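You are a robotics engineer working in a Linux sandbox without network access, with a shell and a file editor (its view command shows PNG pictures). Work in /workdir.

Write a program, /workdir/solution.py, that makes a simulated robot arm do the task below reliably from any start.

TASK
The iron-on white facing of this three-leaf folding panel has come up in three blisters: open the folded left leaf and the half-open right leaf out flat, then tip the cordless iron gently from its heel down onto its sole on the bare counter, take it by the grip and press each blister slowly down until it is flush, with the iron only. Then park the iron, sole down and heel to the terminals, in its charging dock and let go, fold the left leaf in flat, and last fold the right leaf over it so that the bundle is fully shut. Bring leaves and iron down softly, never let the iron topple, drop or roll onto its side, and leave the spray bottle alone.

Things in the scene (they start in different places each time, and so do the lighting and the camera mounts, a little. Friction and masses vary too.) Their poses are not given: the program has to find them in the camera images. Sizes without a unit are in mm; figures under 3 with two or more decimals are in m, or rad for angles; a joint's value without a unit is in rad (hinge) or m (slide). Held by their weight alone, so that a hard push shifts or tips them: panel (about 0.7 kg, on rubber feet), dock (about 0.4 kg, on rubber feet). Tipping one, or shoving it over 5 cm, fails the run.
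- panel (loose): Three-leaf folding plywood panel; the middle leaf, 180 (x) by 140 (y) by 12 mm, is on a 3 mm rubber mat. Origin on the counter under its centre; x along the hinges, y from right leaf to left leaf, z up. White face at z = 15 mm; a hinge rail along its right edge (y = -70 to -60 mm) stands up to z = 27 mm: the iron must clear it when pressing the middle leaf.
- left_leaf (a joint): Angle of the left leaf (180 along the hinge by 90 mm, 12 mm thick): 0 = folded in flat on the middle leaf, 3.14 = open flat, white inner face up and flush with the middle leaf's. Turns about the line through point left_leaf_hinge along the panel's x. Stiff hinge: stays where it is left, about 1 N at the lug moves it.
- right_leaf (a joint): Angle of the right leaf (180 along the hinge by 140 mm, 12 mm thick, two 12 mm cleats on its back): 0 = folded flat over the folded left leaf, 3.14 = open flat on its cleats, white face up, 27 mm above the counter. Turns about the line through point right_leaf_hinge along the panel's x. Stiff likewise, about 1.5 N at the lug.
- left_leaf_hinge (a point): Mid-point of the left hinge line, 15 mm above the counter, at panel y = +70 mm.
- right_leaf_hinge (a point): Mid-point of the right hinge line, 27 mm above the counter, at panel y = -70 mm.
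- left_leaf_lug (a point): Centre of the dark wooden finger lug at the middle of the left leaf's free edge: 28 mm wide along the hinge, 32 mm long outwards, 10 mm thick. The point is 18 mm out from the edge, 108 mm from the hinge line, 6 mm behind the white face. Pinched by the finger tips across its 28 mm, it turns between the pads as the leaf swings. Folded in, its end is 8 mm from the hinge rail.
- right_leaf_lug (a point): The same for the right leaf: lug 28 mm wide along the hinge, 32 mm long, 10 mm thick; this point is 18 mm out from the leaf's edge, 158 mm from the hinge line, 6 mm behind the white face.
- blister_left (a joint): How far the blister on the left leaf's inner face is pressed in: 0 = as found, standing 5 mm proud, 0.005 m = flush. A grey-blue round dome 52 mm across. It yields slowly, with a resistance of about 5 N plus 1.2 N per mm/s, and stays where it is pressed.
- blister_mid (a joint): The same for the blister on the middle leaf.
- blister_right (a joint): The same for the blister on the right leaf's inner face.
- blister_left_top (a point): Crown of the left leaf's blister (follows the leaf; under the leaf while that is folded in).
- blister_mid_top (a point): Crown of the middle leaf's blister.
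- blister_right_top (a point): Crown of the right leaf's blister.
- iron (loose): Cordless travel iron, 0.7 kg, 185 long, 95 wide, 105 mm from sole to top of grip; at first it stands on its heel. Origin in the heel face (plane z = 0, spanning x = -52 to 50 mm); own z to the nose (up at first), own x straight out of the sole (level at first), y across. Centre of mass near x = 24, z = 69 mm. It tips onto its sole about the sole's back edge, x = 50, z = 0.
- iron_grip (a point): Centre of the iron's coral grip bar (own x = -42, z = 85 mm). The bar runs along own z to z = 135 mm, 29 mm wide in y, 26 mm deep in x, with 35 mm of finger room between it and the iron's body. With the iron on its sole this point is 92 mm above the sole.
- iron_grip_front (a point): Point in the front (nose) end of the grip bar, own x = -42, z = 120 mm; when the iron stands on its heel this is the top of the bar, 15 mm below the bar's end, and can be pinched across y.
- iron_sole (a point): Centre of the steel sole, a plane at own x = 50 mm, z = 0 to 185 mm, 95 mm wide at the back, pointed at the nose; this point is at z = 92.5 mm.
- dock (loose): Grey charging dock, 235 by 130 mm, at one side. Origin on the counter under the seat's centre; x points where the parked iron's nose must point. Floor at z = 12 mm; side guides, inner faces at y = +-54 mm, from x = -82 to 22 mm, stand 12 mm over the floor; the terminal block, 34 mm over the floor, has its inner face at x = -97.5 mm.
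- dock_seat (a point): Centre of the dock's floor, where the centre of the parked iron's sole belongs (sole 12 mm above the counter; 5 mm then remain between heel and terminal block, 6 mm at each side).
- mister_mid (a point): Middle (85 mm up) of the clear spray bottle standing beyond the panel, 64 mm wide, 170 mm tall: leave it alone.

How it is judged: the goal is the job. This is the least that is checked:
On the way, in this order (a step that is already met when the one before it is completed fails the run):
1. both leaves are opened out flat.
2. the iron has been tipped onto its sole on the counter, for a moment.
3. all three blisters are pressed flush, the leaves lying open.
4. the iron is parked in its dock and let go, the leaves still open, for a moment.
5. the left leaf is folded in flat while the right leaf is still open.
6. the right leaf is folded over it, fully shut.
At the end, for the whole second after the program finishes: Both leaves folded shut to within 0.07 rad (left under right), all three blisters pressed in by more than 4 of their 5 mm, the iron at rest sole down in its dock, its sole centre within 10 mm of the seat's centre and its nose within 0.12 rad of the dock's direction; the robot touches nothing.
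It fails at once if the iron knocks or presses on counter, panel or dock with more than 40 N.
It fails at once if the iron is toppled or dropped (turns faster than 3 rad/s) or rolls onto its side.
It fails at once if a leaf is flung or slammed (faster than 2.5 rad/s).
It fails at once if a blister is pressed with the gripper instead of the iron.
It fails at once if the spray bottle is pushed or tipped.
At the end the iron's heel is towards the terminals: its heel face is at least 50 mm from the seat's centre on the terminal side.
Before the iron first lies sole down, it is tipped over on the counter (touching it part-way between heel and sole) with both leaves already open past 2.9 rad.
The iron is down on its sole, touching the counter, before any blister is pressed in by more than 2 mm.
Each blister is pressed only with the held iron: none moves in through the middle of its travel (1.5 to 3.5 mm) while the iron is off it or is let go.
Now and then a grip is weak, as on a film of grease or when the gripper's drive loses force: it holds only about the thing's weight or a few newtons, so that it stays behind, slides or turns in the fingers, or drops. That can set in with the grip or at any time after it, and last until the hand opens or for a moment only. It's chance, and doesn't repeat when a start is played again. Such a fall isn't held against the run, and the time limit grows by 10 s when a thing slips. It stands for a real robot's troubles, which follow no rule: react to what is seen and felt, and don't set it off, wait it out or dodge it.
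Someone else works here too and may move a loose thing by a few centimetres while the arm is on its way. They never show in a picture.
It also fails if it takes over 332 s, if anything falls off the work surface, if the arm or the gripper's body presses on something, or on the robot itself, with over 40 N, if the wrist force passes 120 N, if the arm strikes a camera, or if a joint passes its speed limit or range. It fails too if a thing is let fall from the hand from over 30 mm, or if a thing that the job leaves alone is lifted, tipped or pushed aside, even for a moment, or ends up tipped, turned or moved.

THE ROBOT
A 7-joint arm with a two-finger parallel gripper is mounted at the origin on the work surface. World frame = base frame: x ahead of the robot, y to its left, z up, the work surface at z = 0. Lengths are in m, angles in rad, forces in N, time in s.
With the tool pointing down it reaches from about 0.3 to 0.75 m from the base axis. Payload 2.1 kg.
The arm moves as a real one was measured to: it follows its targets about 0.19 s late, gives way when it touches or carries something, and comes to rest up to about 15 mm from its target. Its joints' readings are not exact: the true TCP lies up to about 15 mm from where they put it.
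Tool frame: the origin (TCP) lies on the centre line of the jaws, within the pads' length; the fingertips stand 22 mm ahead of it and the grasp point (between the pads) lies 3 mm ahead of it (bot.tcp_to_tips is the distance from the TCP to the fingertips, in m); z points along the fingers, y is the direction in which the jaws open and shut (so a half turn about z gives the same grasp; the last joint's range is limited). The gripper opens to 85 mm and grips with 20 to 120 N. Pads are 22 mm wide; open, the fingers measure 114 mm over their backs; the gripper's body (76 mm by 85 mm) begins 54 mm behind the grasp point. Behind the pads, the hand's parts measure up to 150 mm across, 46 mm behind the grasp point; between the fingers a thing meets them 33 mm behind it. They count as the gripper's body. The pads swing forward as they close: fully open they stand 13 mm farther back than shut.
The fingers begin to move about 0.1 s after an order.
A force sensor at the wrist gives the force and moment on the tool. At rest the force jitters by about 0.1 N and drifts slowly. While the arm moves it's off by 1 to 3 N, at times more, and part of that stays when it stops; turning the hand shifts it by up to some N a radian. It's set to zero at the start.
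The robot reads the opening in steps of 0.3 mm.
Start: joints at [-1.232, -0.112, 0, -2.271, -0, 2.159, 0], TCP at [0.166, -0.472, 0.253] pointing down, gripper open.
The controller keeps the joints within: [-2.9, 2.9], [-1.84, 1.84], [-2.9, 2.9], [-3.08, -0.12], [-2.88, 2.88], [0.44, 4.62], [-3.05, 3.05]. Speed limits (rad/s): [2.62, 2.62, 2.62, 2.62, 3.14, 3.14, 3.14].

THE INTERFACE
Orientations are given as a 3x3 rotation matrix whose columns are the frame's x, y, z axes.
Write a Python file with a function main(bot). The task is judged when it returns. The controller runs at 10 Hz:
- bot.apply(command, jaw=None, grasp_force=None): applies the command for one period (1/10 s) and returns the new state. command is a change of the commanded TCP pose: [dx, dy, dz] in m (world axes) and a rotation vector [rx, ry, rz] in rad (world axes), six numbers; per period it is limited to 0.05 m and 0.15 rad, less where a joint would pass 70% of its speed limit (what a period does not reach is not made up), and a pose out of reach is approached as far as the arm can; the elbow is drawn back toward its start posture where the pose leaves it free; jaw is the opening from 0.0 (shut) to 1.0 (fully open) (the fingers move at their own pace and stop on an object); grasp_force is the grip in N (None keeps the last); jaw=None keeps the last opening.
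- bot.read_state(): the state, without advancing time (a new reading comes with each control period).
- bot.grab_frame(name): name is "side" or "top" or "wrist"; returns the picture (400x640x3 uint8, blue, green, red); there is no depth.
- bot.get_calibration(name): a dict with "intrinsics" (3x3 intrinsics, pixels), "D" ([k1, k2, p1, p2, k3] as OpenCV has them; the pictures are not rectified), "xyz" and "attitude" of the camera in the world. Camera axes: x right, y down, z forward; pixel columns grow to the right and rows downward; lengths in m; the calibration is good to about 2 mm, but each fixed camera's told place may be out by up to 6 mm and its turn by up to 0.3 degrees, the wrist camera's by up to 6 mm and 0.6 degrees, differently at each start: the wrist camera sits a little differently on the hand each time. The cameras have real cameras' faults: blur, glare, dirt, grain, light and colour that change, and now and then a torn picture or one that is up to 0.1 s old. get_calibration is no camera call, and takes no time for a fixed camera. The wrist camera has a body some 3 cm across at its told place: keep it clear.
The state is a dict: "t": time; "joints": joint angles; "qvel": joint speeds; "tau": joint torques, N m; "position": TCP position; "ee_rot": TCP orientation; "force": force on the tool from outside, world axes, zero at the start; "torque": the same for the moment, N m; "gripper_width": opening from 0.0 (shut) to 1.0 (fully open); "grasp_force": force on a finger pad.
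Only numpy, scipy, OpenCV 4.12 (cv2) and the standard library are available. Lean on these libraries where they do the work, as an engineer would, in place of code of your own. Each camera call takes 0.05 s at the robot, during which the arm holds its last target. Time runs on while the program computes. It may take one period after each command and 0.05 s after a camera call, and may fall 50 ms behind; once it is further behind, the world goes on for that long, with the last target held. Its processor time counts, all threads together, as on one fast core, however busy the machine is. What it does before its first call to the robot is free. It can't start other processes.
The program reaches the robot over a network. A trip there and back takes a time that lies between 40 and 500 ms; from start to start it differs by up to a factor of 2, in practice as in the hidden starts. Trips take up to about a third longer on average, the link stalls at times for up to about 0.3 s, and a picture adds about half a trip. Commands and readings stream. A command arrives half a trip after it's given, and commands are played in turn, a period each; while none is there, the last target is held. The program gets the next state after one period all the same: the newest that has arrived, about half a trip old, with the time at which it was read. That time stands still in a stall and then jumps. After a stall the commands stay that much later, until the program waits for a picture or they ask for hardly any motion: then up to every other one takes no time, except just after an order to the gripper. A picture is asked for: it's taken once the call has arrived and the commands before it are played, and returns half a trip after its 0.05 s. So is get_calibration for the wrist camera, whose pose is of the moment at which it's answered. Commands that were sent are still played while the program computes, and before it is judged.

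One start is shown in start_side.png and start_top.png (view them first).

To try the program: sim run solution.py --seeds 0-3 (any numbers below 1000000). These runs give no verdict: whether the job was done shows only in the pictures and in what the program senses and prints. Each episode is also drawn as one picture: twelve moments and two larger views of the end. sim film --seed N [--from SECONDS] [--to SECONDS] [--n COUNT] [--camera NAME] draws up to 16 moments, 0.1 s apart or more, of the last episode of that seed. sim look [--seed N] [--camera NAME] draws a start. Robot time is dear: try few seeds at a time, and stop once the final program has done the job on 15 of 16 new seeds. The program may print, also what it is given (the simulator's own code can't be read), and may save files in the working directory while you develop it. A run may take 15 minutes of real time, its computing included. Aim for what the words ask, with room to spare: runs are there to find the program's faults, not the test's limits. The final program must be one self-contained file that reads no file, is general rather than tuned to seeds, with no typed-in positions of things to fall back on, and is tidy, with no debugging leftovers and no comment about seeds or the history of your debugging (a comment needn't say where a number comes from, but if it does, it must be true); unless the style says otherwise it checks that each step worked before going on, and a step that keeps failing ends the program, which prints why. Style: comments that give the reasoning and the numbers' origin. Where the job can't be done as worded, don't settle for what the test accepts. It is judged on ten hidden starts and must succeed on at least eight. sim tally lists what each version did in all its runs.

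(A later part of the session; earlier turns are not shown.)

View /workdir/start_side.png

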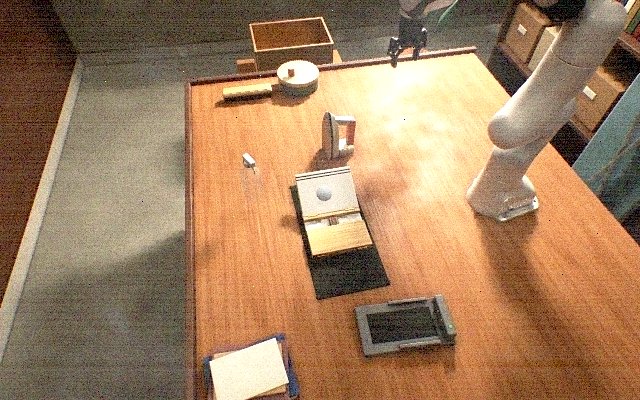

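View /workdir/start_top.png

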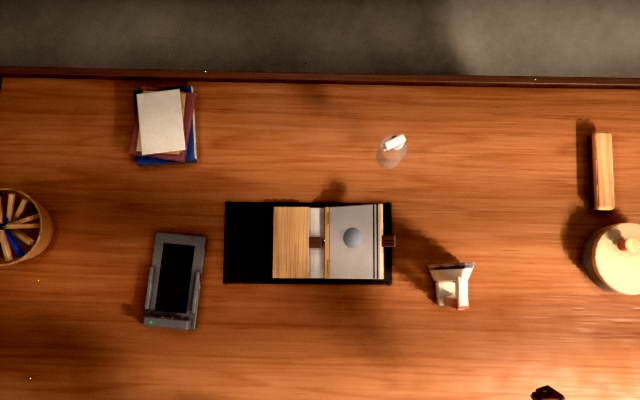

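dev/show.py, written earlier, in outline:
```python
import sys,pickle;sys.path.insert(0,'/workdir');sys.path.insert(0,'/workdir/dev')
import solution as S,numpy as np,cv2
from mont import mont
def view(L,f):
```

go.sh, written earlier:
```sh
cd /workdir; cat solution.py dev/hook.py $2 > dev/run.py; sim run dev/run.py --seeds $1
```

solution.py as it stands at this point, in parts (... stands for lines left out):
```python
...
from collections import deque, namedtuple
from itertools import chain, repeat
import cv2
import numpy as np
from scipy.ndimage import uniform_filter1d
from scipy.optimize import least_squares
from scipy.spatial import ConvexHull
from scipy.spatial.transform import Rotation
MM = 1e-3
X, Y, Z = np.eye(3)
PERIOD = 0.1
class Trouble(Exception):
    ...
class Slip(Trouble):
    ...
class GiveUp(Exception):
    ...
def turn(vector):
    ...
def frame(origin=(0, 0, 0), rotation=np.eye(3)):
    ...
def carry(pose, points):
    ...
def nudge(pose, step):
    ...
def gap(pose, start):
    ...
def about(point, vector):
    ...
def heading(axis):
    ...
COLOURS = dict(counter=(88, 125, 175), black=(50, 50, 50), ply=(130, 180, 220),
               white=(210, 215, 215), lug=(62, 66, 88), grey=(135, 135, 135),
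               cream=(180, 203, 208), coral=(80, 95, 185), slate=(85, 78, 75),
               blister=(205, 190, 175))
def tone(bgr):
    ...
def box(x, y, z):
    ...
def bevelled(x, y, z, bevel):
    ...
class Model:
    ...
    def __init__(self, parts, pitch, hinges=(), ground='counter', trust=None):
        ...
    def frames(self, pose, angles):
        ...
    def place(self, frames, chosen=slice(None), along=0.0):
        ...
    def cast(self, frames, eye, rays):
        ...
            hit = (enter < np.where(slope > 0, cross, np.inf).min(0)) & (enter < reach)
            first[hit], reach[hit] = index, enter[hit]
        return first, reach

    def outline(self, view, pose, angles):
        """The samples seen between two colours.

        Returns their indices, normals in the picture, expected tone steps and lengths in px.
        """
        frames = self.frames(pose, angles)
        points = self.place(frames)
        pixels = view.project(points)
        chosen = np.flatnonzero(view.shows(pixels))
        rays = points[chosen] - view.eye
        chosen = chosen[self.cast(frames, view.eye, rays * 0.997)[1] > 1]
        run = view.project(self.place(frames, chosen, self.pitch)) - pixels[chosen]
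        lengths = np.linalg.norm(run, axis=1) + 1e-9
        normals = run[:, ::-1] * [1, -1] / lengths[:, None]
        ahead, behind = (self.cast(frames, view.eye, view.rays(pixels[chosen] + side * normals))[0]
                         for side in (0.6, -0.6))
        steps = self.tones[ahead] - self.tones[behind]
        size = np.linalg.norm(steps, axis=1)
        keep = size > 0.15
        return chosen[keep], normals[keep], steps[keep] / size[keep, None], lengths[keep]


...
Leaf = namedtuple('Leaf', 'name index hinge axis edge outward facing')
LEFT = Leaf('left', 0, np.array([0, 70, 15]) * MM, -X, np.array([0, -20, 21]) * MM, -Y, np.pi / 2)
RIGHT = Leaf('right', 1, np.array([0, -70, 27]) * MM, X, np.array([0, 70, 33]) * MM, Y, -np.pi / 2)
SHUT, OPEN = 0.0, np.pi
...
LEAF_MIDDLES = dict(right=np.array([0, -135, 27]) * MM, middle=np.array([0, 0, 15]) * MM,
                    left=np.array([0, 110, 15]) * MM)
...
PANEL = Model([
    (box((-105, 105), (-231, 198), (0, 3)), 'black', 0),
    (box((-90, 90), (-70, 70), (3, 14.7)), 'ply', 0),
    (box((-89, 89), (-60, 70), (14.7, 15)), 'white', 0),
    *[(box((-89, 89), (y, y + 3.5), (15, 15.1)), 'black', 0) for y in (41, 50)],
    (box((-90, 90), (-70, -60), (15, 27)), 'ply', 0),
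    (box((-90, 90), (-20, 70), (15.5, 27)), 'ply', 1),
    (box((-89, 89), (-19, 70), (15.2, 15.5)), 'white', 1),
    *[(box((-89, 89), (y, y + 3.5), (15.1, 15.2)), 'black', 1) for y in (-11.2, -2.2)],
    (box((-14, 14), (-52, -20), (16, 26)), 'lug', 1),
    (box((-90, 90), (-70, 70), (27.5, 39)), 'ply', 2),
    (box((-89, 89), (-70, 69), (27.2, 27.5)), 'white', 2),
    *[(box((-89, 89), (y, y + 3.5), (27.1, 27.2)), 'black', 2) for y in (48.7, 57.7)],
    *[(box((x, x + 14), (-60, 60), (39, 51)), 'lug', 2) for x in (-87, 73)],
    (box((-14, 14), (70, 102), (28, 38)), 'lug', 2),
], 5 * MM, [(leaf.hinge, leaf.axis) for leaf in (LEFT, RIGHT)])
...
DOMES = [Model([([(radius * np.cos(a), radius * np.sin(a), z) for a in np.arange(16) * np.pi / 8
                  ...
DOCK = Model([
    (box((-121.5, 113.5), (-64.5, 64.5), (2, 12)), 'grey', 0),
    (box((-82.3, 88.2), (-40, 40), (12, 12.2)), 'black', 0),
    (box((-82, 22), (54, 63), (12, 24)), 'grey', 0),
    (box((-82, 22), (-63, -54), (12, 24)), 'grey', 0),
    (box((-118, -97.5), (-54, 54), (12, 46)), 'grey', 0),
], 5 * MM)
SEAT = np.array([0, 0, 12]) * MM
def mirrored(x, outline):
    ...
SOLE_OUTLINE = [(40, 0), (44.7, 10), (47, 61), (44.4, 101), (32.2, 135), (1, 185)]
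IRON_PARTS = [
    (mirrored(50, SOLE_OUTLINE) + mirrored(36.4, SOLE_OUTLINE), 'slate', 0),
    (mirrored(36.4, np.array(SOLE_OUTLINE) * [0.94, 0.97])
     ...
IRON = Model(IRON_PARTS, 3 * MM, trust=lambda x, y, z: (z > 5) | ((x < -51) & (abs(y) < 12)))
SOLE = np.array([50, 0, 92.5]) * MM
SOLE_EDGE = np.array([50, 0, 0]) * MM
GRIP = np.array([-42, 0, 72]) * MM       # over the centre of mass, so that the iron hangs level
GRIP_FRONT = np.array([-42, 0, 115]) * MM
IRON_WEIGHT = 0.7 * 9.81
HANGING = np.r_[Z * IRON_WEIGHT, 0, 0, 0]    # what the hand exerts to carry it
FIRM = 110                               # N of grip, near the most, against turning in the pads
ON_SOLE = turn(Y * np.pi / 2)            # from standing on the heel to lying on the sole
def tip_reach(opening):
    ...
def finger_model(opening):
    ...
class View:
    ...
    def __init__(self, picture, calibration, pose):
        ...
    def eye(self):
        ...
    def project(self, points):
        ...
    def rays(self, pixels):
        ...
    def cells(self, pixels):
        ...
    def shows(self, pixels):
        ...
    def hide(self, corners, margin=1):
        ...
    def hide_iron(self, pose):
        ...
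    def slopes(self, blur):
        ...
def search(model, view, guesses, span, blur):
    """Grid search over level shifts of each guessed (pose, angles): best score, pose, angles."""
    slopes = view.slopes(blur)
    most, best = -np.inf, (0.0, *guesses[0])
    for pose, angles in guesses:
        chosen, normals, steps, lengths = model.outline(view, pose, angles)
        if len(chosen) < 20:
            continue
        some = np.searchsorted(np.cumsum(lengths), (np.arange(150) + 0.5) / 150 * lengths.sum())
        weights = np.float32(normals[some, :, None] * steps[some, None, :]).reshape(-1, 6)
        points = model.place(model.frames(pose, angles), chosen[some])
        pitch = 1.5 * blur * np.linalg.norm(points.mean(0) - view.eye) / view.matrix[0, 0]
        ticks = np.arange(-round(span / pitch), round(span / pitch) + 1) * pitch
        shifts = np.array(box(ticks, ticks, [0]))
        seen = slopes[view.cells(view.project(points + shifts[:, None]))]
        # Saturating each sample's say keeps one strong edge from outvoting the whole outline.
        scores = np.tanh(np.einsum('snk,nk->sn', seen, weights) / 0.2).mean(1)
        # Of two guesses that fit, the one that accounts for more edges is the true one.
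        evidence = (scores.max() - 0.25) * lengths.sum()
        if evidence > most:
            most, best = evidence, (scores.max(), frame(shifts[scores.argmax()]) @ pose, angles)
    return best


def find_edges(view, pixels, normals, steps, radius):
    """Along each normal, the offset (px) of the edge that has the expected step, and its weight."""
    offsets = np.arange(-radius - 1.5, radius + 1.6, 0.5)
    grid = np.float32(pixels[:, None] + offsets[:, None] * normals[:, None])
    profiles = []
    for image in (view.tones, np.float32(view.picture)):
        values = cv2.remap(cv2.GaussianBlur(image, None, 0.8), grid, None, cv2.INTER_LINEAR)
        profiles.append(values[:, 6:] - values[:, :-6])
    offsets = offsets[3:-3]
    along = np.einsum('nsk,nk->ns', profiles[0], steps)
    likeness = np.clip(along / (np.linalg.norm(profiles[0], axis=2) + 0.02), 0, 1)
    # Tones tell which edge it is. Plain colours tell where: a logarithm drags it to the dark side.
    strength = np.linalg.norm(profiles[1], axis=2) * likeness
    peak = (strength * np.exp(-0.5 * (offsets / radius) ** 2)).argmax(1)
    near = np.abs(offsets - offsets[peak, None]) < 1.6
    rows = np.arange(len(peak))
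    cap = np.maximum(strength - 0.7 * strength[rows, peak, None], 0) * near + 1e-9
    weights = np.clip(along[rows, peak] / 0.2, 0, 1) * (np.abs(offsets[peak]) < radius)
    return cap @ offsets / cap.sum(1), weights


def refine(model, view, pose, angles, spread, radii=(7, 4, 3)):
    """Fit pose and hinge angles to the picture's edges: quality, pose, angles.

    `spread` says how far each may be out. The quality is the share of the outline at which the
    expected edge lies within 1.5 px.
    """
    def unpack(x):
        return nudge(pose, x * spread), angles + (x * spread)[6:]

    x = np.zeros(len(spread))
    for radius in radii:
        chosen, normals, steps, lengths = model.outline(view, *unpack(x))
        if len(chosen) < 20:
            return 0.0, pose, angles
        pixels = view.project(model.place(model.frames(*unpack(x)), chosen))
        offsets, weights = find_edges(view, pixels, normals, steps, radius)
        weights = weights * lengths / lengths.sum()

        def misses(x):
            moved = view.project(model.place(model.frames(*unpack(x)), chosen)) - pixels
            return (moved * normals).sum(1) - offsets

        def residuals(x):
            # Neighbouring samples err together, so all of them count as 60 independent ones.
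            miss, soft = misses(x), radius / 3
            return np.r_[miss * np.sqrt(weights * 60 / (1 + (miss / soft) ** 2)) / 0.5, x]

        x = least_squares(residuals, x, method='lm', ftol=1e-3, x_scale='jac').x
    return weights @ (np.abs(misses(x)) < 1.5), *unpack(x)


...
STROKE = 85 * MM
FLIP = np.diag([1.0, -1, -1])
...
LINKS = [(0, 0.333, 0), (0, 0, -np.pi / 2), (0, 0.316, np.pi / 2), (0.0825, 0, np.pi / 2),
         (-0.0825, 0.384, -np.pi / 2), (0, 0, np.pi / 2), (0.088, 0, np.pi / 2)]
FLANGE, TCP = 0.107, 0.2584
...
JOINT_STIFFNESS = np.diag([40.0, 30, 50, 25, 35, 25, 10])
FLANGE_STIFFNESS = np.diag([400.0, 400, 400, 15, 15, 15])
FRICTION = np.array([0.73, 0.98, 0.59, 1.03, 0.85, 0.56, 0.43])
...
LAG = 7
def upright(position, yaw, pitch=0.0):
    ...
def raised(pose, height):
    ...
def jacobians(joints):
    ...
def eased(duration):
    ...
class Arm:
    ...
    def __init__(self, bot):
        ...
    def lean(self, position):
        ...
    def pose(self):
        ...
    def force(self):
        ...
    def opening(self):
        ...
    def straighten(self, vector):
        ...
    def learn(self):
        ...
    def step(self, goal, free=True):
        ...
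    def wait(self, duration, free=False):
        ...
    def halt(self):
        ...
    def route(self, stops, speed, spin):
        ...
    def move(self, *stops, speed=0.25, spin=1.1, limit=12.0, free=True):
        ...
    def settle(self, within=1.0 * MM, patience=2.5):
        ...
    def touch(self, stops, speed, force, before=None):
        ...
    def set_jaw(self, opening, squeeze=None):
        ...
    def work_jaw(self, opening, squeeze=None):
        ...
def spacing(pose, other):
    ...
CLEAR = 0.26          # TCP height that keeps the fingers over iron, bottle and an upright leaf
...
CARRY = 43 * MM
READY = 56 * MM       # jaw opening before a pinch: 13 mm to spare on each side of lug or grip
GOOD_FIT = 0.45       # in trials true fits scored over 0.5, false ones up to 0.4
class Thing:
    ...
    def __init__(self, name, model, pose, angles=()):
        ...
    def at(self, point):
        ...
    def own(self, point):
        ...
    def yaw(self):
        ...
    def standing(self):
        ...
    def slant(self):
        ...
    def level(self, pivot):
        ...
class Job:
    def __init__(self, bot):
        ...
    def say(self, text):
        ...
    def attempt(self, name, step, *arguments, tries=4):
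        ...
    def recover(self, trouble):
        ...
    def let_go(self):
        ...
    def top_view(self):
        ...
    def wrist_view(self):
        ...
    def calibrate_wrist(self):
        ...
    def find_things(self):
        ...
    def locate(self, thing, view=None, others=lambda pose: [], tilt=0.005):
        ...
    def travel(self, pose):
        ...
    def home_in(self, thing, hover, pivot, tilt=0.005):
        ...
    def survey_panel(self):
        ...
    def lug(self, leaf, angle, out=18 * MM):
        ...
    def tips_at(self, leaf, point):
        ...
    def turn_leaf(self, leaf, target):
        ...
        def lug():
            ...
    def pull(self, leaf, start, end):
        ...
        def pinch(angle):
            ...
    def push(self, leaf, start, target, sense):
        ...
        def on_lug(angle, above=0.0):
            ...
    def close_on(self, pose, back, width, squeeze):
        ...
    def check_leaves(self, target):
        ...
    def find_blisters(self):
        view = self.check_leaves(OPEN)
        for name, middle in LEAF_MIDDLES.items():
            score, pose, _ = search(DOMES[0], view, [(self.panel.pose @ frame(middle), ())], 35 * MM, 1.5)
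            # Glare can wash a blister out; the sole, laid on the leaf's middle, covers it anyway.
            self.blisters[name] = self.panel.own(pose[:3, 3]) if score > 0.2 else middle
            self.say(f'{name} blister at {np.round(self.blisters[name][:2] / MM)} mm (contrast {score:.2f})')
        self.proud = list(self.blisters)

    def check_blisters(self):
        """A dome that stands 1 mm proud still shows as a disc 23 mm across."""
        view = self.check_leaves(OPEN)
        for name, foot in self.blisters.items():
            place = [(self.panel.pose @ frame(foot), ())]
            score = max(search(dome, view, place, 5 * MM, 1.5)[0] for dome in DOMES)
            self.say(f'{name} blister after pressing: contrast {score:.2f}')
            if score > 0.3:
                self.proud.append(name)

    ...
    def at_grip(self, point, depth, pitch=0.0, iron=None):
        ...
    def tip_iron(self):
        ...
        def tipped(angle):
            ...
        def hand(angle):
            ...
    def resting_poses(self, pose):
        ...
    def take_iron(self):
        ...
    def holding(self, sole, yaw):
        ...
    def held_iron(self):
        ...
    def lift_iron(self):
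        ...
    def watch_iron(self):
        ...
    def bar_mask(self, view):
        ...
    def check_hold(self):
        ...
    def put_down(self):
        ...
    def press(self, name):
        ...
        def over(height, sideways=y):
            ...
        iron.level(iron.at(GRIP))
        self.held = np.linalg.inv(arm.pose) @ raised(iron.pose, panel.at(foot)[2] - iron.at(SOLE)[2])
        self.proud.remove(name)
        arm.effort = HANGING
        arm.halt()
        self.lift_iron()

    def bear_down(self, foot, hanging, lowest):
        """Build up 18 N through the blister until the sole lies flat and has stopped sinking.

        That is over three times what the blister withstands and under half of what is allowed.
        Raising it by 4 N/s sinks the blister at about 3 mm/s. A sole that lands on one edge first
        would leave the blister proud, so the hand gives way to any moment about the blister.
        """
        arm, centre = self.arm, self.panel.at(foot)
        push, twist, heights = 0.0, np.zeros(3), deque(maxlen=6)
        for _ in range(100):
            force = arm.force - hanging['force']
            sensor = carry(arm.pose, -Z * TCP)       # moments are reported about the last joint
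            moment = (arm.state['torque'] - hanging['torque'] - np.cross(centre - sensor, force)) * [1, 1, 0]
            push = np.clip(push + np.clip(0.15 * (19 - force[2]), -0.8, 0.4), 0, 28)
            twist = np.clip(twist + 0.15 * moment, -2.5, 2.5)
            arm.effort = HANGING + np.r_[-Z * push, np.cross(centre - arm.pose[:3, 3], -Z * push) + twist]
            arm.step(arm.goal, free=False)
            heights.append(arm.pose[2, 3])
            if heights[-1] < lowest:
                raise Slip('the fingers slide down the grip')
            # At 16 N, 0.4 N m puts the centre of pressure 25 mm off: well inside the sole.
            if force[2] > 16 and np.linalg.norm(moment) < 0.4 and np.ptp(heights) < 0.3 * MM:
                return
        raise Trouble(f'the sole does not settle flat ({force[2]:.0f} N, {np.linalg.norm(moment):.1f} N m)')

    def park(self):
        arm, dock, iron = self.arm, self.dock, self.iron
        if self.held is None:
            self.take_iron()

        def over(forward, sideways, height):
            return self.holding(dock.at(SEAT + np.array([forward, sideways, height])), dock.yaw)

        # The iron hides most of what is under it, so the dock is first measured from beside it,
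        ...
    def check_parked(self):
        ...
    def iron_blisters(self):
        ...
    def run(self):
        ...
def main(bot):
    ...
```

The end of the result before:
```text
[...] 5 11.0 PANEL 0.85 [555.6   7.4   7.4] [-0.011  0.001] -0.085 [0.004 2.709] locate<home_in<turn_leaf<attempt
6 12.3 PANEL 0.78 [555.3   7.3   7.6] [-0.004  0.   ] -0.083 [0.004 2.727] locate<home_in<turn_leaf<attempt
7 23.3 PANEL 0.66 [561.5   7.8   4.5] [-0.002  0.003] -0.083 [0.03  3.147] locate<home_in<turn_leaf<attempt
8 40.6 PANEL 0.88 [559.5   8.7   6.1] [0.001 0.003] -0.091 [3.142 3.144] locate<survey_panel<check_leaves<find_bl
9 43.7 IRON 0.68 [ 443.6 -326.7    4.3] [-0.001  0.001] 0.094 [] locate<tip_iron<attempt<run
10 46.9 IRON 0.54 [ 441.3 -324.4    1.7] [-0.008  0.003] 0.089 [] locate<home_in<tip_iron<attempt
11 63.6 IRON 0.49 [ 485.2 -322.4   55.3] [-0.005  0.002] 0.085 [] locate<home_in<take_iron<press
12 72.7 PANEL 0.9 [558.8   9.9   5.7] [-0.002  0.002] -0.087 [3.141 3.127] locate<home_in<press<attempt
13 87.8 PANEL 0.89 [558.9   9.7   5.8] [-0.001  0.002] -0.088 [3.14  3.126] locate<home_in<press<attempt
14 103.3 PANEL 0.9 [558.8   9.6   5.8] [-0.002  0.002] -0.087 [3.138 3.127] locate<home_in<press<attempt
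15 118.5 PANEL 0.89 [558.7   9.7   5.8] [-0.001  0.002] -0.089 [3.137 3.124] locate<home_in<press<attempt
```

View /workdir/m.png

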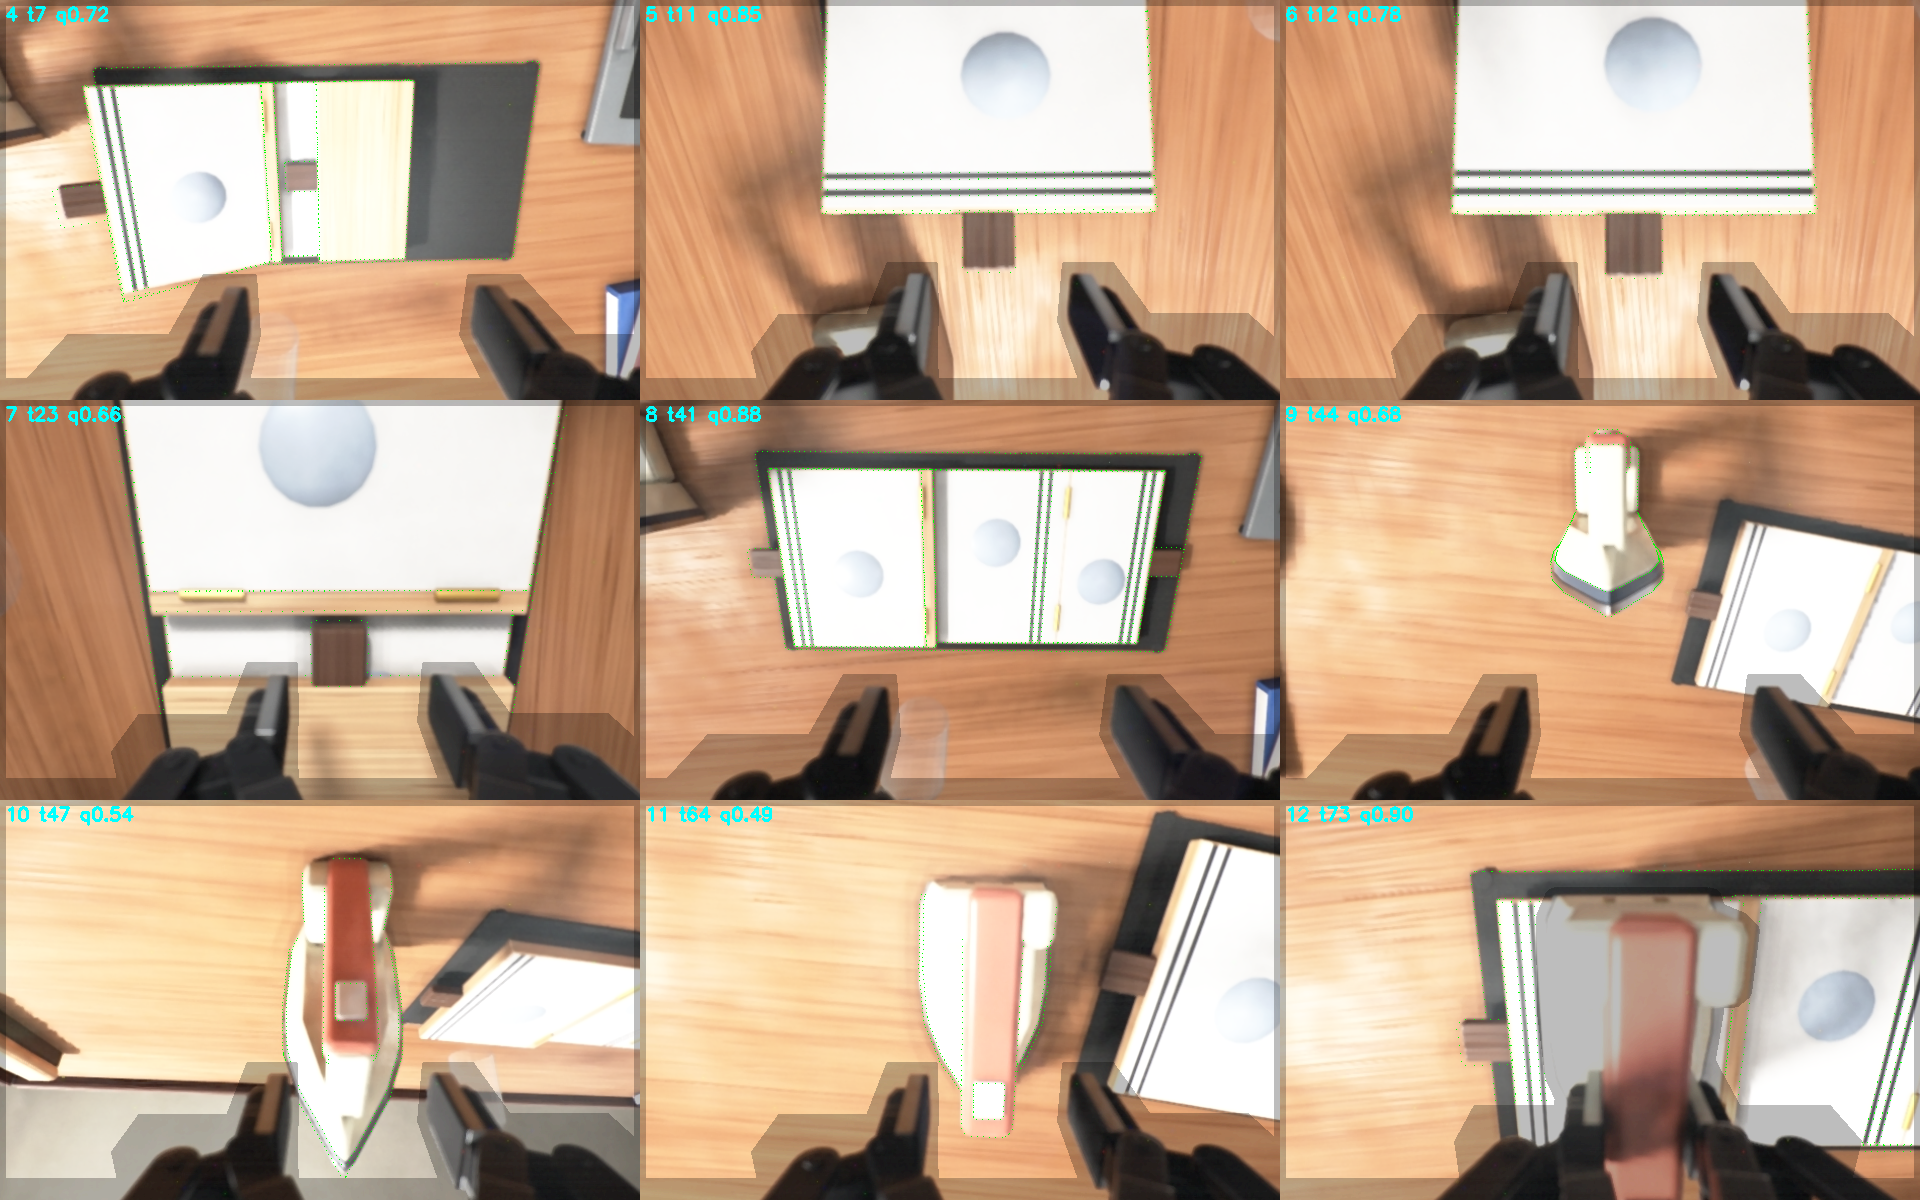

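```bash
cd /workdir; cat > dev/ed.py <<'E'
s=open('/workdir/solution.py').read()
def rep(a,b):
    global s
    assert s.count(a)>=1,a
    s=s.replace(a,b)
def between(a,b,new):
    global s
    i=s.index(a);j=s.index(b,i);s=s[:i]+new+s[j:]
def save(): open('/workdir/solution.py','w').write(s)
E
python3 - <<'E'
exec(open('/workdir/dev/ed.py').read())
rep("        Returns their indices, normals in the picture, expected tone steps and lengths in px.\n","""        Returns their indices, their normals in the picture, filters that turn the tone step across
        each into a response, and their lengths in px.
""")
rep("        return chosen[keep], normals[keep], steps[keep] / size[keep, None], lengths[keep]\n","""        # A fifth of the usual step gives a response of 1, since overexposure leaves little more.
        filters = steps[keep] / (size * np.clip(size / 5, 0.05, 0.2))[keep, None]
        return chosen[keep], normals[keep], filters, lengths[keep]
""")
rep("chosen, normals, steps, lengths","chosen, normals, filters, lengths")
rep("steps[some, None, :]","filters[some, None, :]")
rep("seen, weights) / 0.2)","seen, weights))")
rep("def find_edges(view, pixels, normals, steps, radius)","def find_edges(view, pixels, normals, filters, radius)")
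rep("find_edges(view, pixels, normals, steps, radius)","find_edges(view, pixels, normals, filters, radius)")
rep("profiles[0], steps)","profiles[0], filters)")
rep("    likeness = np.clip(along / (np.linalg.norm(profiles[0], axis=2) + 0.02), 0, 1)\n","    likeness = np.clip(along / np.linalg.norm(filters, axis=1, keepdims=True)\n                       / (np.linalg.norm(profiles[0], axis=2) + 0.02), 0, 1)\n")
rep("along[rows, peak] / 0.2","along[rows, peak]")
between("    def bear_down(","    def park(",'''    def bear_down(self, foot, hanging, lowest):
        """Build up 19 N through the blister until the sole lies flat and has stopped sinking.

        That is nearly four times what the blister withstands and half of what is allowed. Raising
        it by 4 N/s sinks the blister at about 3 mm/s. A sole that rests on one edge would leave
        the blister proud, so the hand gives way until the centre of pressure is well inside it.
        """
        arm, centre = self.arm, self.panel.at(foot)
        push, twist, heights = np.zeros(3), np.zeros(3), deque(maxlen=6)
        for _ in range(100):
            force = arm.force - hanging['force']
            sensor = carry(arm.pose, -Z * TCP)       # moments are reported about the last joint
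            moment = arm.state['torque'] - hanging['torque'] - np.cross(centre - sensor, force)
            moment[2] = 0
            push = np.clip(push + np.clip(0.15 * (force - 19 * Z), -0.4, 0.8), [-8, -8, -28], [8, 8, 0])
            twist = np.clip(twist + 0.12 * (moment - np.clip(moment, -0.25, 0.25)), -2.5, 2.5)
            arm.effort = HANGING + np.r_[push, np.cross(centre - arm.pose[:3, 3], push) + twist]
            arm.step(arm.goal, free=False)
            heights.append(arm.pose[2, 3])
            if heights[-1] < lowest:
                raise Slip('the fingers slide down the grip')
            if force[2] > 16 and np.ptp(heights) < 0.3 * MM:
                _, across, along = self.held_iron().own(centre + np.cross(Z, moment) / force[2]) - SOLE
                self.say(f'cop {across / MM:.0f} {along / MM:.0f} {force.round(1)}')
                if abs(across) < 28 * MM and -65 * MM < along < 35 * MM:
                    return
        raise Trouble('the sole does not settle flat')

''')
rep("if score > 0.2 else middle","if score > 0.35 else middle")
rep("            if score > 0.3:\n","            if score > 0.5:\n")
save()
E
cat > dev/t7.py <<'E'
# replay every recorded wrist fit from perturbed starts
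from show import *
from solution import *
import glob
rng=np.random.default_rng(0)
for fn in sys.argv[1:]:
  L=pickle.load(open(fn,'rb'))
  for i,f in enumerate(L['fits']):
    if not f['who'].startswith('locate') or f['q']<.45: continue
    v=view(L,f);m=getattr(S,f['model']);out=[]
    for k in range(3):
        th=Thing('x',m,nudge(f['pose'],np.r_[rng.uniform(-.035,.035,2),rng.normal()*.003,0,0,rng.uniform(-.08,.08)]),f['angles'])
        j=Job.__new__(Job);j.wrist_view=lambda:v;qs=[]
        r=S.refine
        def rr(*a):
            o=r(*a);qs.append(round(o[0],2));return o
        S.refine=rr
        try:j.locate(th,tilt=f['spread'][3]);out.append((qs,round(np.linalg.norm(th.pose[:3,3]-f['pose'][:3,3])*1000,1)))
        except Trouble:out.append((qs,'FAIL'))
        S.refine=r
    print(fn[-12:],i,f['model'],round(f['q'],2),str(out).replace('np.float64',''))
E
python3 dev/t7.py data/r_15731_860.pkl data/r_15732_86.pkl & bash dev/go.sh 0,5 > o.txt; wait; cat o.txt
```

```text
5731_860.pkl 4 PANEL 0.72 [([(0.76)], (0.2)), ([(0.76)], (0.3)), ([(0.76)], (0.2))]
5731_860.pkl 5 PANEL 0.85 [([(0.86)], (1.0)), ([(0.86)], (1.0)), ([(0.86)], (1.1))]
5731_860.pkl 6 PANEL 0.78 [([(0.79)], (0.4)), ([(0.79)], (0.4)), ([(0.79)], (0.5))]
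5731_860.pkl 7 PANEL 0.66 [([(0.67)], (0.3)), ([(0.67)], (0.3)), ([(0.67)], (0.3))]
5731_860.pkl 8 PANEL 0.88 [([(0.91)], (0.1)), ([(0.92)], (0.2)), ([(0.92)], (0.2))]
5731_860.pkl 9 IRON 0.68 [([(0.72)], (0.2)), ([(0.72)], (0.2)), ([(0.72)], (0.1))]
5731_860.pkl 10 IRON 0.54 [([(0.63)], (0.5)), ([(0.63)], (0.4)), ([(0.62)], (0.4))]
5731_860.pkl 11 IRON 0.49 [([(0.54)], (0.2)), ([(0.55)], (0.1)), ([(0.54)], (0.2))]
5731_860.pkl 12 PANEL 0.9 [([(0.92)], (0.0)), ([(0.92)], (0.0)), ([(0.92)], (0.0))]
5731_860.pkl 13 PANEL 0.89 [([(0.91)], (0.0)), ([(0.91)], (0.0)), ([(0.91)], (0.0))]
5731_860.pkl 14 PANEL 0.9 [([(0.91)], (0.0)), ([(0.91)], (0.0)), ([(0.91)], (0.0))]
5731_860.pkl 15 PANEL 0.89 [([(0.91)], (0.0)), ([(0.66)], (8.9)), ([(0.91)], (0.0))]
15732_86.pkl 4 PANEL 0.84 [([(0.85)], (0.2)), ([(0.85)], (0.3)), ([(0.85)], (0.3))]
15732_86.pkl 5 PANEL 0.85 [([(0.86)], (0.1)), ([(0.86)], (0.1)), ([(0.86)], (0.1))]
15732_86.pkl 6 PANEL 0.76 [([(0.76)], (0.2)), ([(0.76)], (0.2)), ([(0.54)], (6.2))]
15732_86.pkl 7 PANEL 0.9 [([(0.91)], (0.3)), ([(0.91)], (0.3)), ([(0.9)], (0.1))]
15732_86.pkl 8 IRON 0.73 [([(0.78)], (0.2)), ([(0.78)], (0.2)), ([(0.78)], (0.2))]
15732_86.pkl 9 IRON 0.85 [([(0.89)], (0.2)), ([(0.89)], (0.3)), ([(0.89)], (0.3))]
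15732_86.pkl 10 IRON 0.83 [([(0.93)], (0.2)), ([(0.93)], (0.2)), ([(0.93)], (0.2))]
15732_86.pkl 11 PANEL 0.85 [([(0.88)], (0.6)), ([(0.88)], (0.6)), ([(0.72)], (8.8))]
15732_86.pkl 12 PANEL 0.87 [([(0.91)], (0.5)), ([(0.9)], (0.6)), ([(0.91)], (0.5))]
15732_86.pkl 13 PANEL 0.86 [([(0.87)], (0.1)), ([(0.86)], (0.1)), ([(0.9)], (0.5))]
15732_86.pkl 14 PANEL 0.85 [([(0.89)], (0.7)), ([(0.89)], (0.7)), ([(0.89)], (0.7))]
seed 0: ran (215.96 s, 10.84 s of it while the program computed)
  peaks (forces smoothed over 0.04 s; joint_speed as a share of its limit): {'wrist_N': 16.12, 'joint_speed': 0.47}
  printed:
      0.0 s  calibrate the wrist camera: done
      0.0 s  find the things: done
     17.1 s  right leaf on its stop, -0.6 mm from where expected
     17.6 s  open the right leaf: done
     36.7 s  left leaf on its stop, +2.0 mm from where expected
     37.2 s  open the left leaf: done
     41.1 s  right blister at [   9. -136.] mm (contrast 0.51)
     41.1 s  middle blister at [-19.   1.] mm (contrast 0.60)
     41.1 s  left blister at [ 19. 112.] mm (contrast 0.74)
     41.1 s  find the blisters: done
     61.1 s  sole down, -0.6 mm from where expected
     62.6 s  tip the iron: done
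     75.1 s  bar 0.065
     82.0 s  cop 31 -65 [ 1.9 -0.5 16.2]
     82.1 s  cop 28 -63 [ 1.8 -0.4 16.8]
     82.2 s  cop 32 -64 [ 1.8 -0.5 17. ]
     82.3 s  cop 30 -62 [ 1.6 -0.5 17.7]
     82.4 s  cop 26 -61 [ 1.5 -0.2 18.4]
     82.4 s  right blister sank 4.8 mm, sole -1.3 mm from where expected
     83.0 s  press the right blister: done
     85.7 s  bar 0.116
     85.9 s  bar 0.107
     85.9 s  press the middle blister: the iron has shifted in the fingers
    104.8 s  bar 0.016
    112.0 s  cop 21 -31 [ 0.7 -0.1 16.5]
    112.0 s  middle blister sank 0.7 mm, sole -2.9 mm from where expected
    112.8 s  press the middle blister: done
    115.1 s  bar 0.043
    121.7 s  cop 32 -57 [ 1.6  0.2 16.2]
    121.8 s  cop 28 -59 [ 1.8  0.4 16.7]
    121.8 s  left blister sank 5.0 mm, sole +2.2 mm from where expected
    122.6 s  press the left blister: done
    125.3 s  bar 0.013
    127.4 s  bar 0.023
    132.0 s  sole on the dock, +0.4 mm from where expected
    134.7 s  sole [ 2.  -3.6  7.9] mm from the seat, turned +0.008 rad
    134.7 s  park the iron: done
    138.1 s  right blister after pressing: contrast 0.12
    138.1 s  middle blister after pressing: contrast 0.01
    138.1 s  left blister after pressing: contrast 0.19
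    138.1 s  check the blisters: done
    155.6 s  left leaf on its stop, +2.6 mm from where expected
    156.1 s  fold the left leaf: done
    175.5 s  fold the right leaf: the hand met something on its way
    186.6 s  fold the right leaf: the panel is not clear in the picture (fit 0.21)
    210.6 s  right leaf on its stop, +1.2 mm from where expected
    211.1 s  fold the right leaf: done
    214.4 s  check the bundle: done
    log /workdir/data/r_15972_860.pkl
seed 5: ran (229.47 s, 10.38 s of it while the program computed)
  peaks (forces smoothed over 0.04 s; joint_speed as a share of its limit): {'wrist_N': 18.14, 'joint_speed': 0.42}
  printed:
      0.0 s  calibrate the wrist camera: done
      0.0 s  find the things: done
     16.1 s  right leaf on its stop, +0.5 mm from where expected
     16.6 s  open the right leaf: done
     35.7 s  left leaf on its stop, +1.2 mm from where expected
     36.2 s  open the left leaf: done
     39.6 s  right blister at [  12. -134.] mm (contrast 0.93)
     39.6 s  middle blister at [-19.   1.] mm (contrast 0.96)
     39.6 s  left blister at [ 20. 111.] mm (contrast 0.96)
     39.6 s  find the blisters: done
     58.4 s  sole down, +2.0 mm from where expected
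     59.8 s  tip the iron: done
     70.6 s  bar 0.004
     78.2 s  cop -39 -14 [ 0.5  0.6 16.4]
     78.3 s  cop -42 -14 [ 0.5  0.7 16.8]
     78.4 s  cop -35 -15 [ 0.5  0.4 17.4]
     78.5 s  cop -35 -17 [ 0.5  0.3 17.9]
     78.5 s  cop -37 -15 [ 0.4  0.4 18. ]
     78.7 s  cop -36 -16 [ 0.4  0.3 18.1]
     78.8 s  cop -38 -16 [ 0.4  0.4 18.5]
     78.9 s  cop -35 -14 [ 0.3  0.3 18.5]
     79.0 s  cop -36 -18 [ 0.5  0.4 18.8]
     79.1 s  cop -36 -17 [ 0.4  0.3 18.8]
     79.2 s  cop -35 -14 [ 0.2  0.3 18.8]
     79.3 s  cop -34 -17 [ 0.4  0.3 19.1]
     79.4 s  cop -35 -16 [ 0.3  0.3 19.1]
     79.5 s  cop -35 -18 [ 0.4  0.3 19.3]
     79.6 s  cop -35 -15 [ 0.2  0.4 19.4]
     79.7 s  cop -30 -18 [ 0.4  0.1 19.3]
     79.8 s  cop -35 -19 [ 0.5  0.4 19.3]
     79.9 s  cop -34 -16 [ 0.3  0.3 19.4]
     80.0 s  cop -34 -17 [ 0.3  0.4 19.4]
     80.1 s  cop -35 -14 [ 0.1  0.4 19.5]
     80.2 s  cop -36 -19 [ 0.4  0.5 19.5]
     80.3 s  cop -35 -22 [ 0.6  0.4 19.3]
     80.4 s  cop -32 -16 [ 0.2  0.3 19.3]
     80.5 s  cop -32 -18 [ 0.4  0.3 19.3]
     80.6 s  cop -29 -17 [ 0.2  0.2 19.4]
     80.7 s  cop -33 -17 [ 0.3  0.4 19.3]
     80.8 s  cop -27 -17 [ 0.3  0.1 19.4]
     80.8 s  left blister sank 5.8 mm, sole -1.8 mm from where expected
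     81.6 s  press the left blister: done
     84.8 s  bar 0.019
     91.6 s  cop -30 7 [-0.1  0.1 16.3]
     91.8 s  cop -31 8 [-0.1  0.2 16.6]
     91.8 s  cop -28 7 [-0.1  0.1 17.2]
     91.8 s  middle blister sank 5.6 mm, sole +1.1 mm from where expected
     92.7 s  press the middle blister: done
     95.3 s  bar 0.005
    102.1 s  cop -30 15 [ 0.   0.1 16.3]
    102.2 s  cop -29 17 [-0.1 -0.  16.7]
    102.3 s  cop -30 18 [-0.1  0.  16.9]
    102.4 s  cop -27 16 [-0.1 -0.1 17.6]
    102.4 s  right blister sank 5.6 mm, sole -2.7 mm from where expected
    103.0 s  press the right blister: done
    105.5 s  bar 0.033
    108.0 s  bar 0.042
    112.3 s  sole on the dock, +4.7 mm from where expected
    114.9 s  sole [4.5 0.9 3.5] mm from the seat, turned -0.004 rad
    114.9 s  park the iron: done
    118.3 s  right blister after pressing: contrast 0.02
    118.3 s  middle blister after pressing: contrast 0.04
    118.3 s  left blister after pressing: contrast 0.02
    118.3 s  check the blisters: done
    136.1 s  left leaf on its stop, +1.5 mm from where expected
    136.6 s  fold the left leaf: done
    161.4 s  fold the right leaf: the leaf ended -10 mm from flat
    184.6 s  fold the right leaf: the leaf ended -10 mm from flat
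    203.2 s  fold the right leaf: the hand met something on its way
    224.2 s  right leaf on its stop, +1.9 mm from where expected
    224.7 s  fold the right leaf: done
    227.9 s  check the bundle: done
    log /workdir/data/r_15974_118.pkl
seed 0 drawn, picture: /workdir/pics/film_11_0.png
seed 5 drawn, picture: /workdir/pics/film_11_5.png
2 run
```

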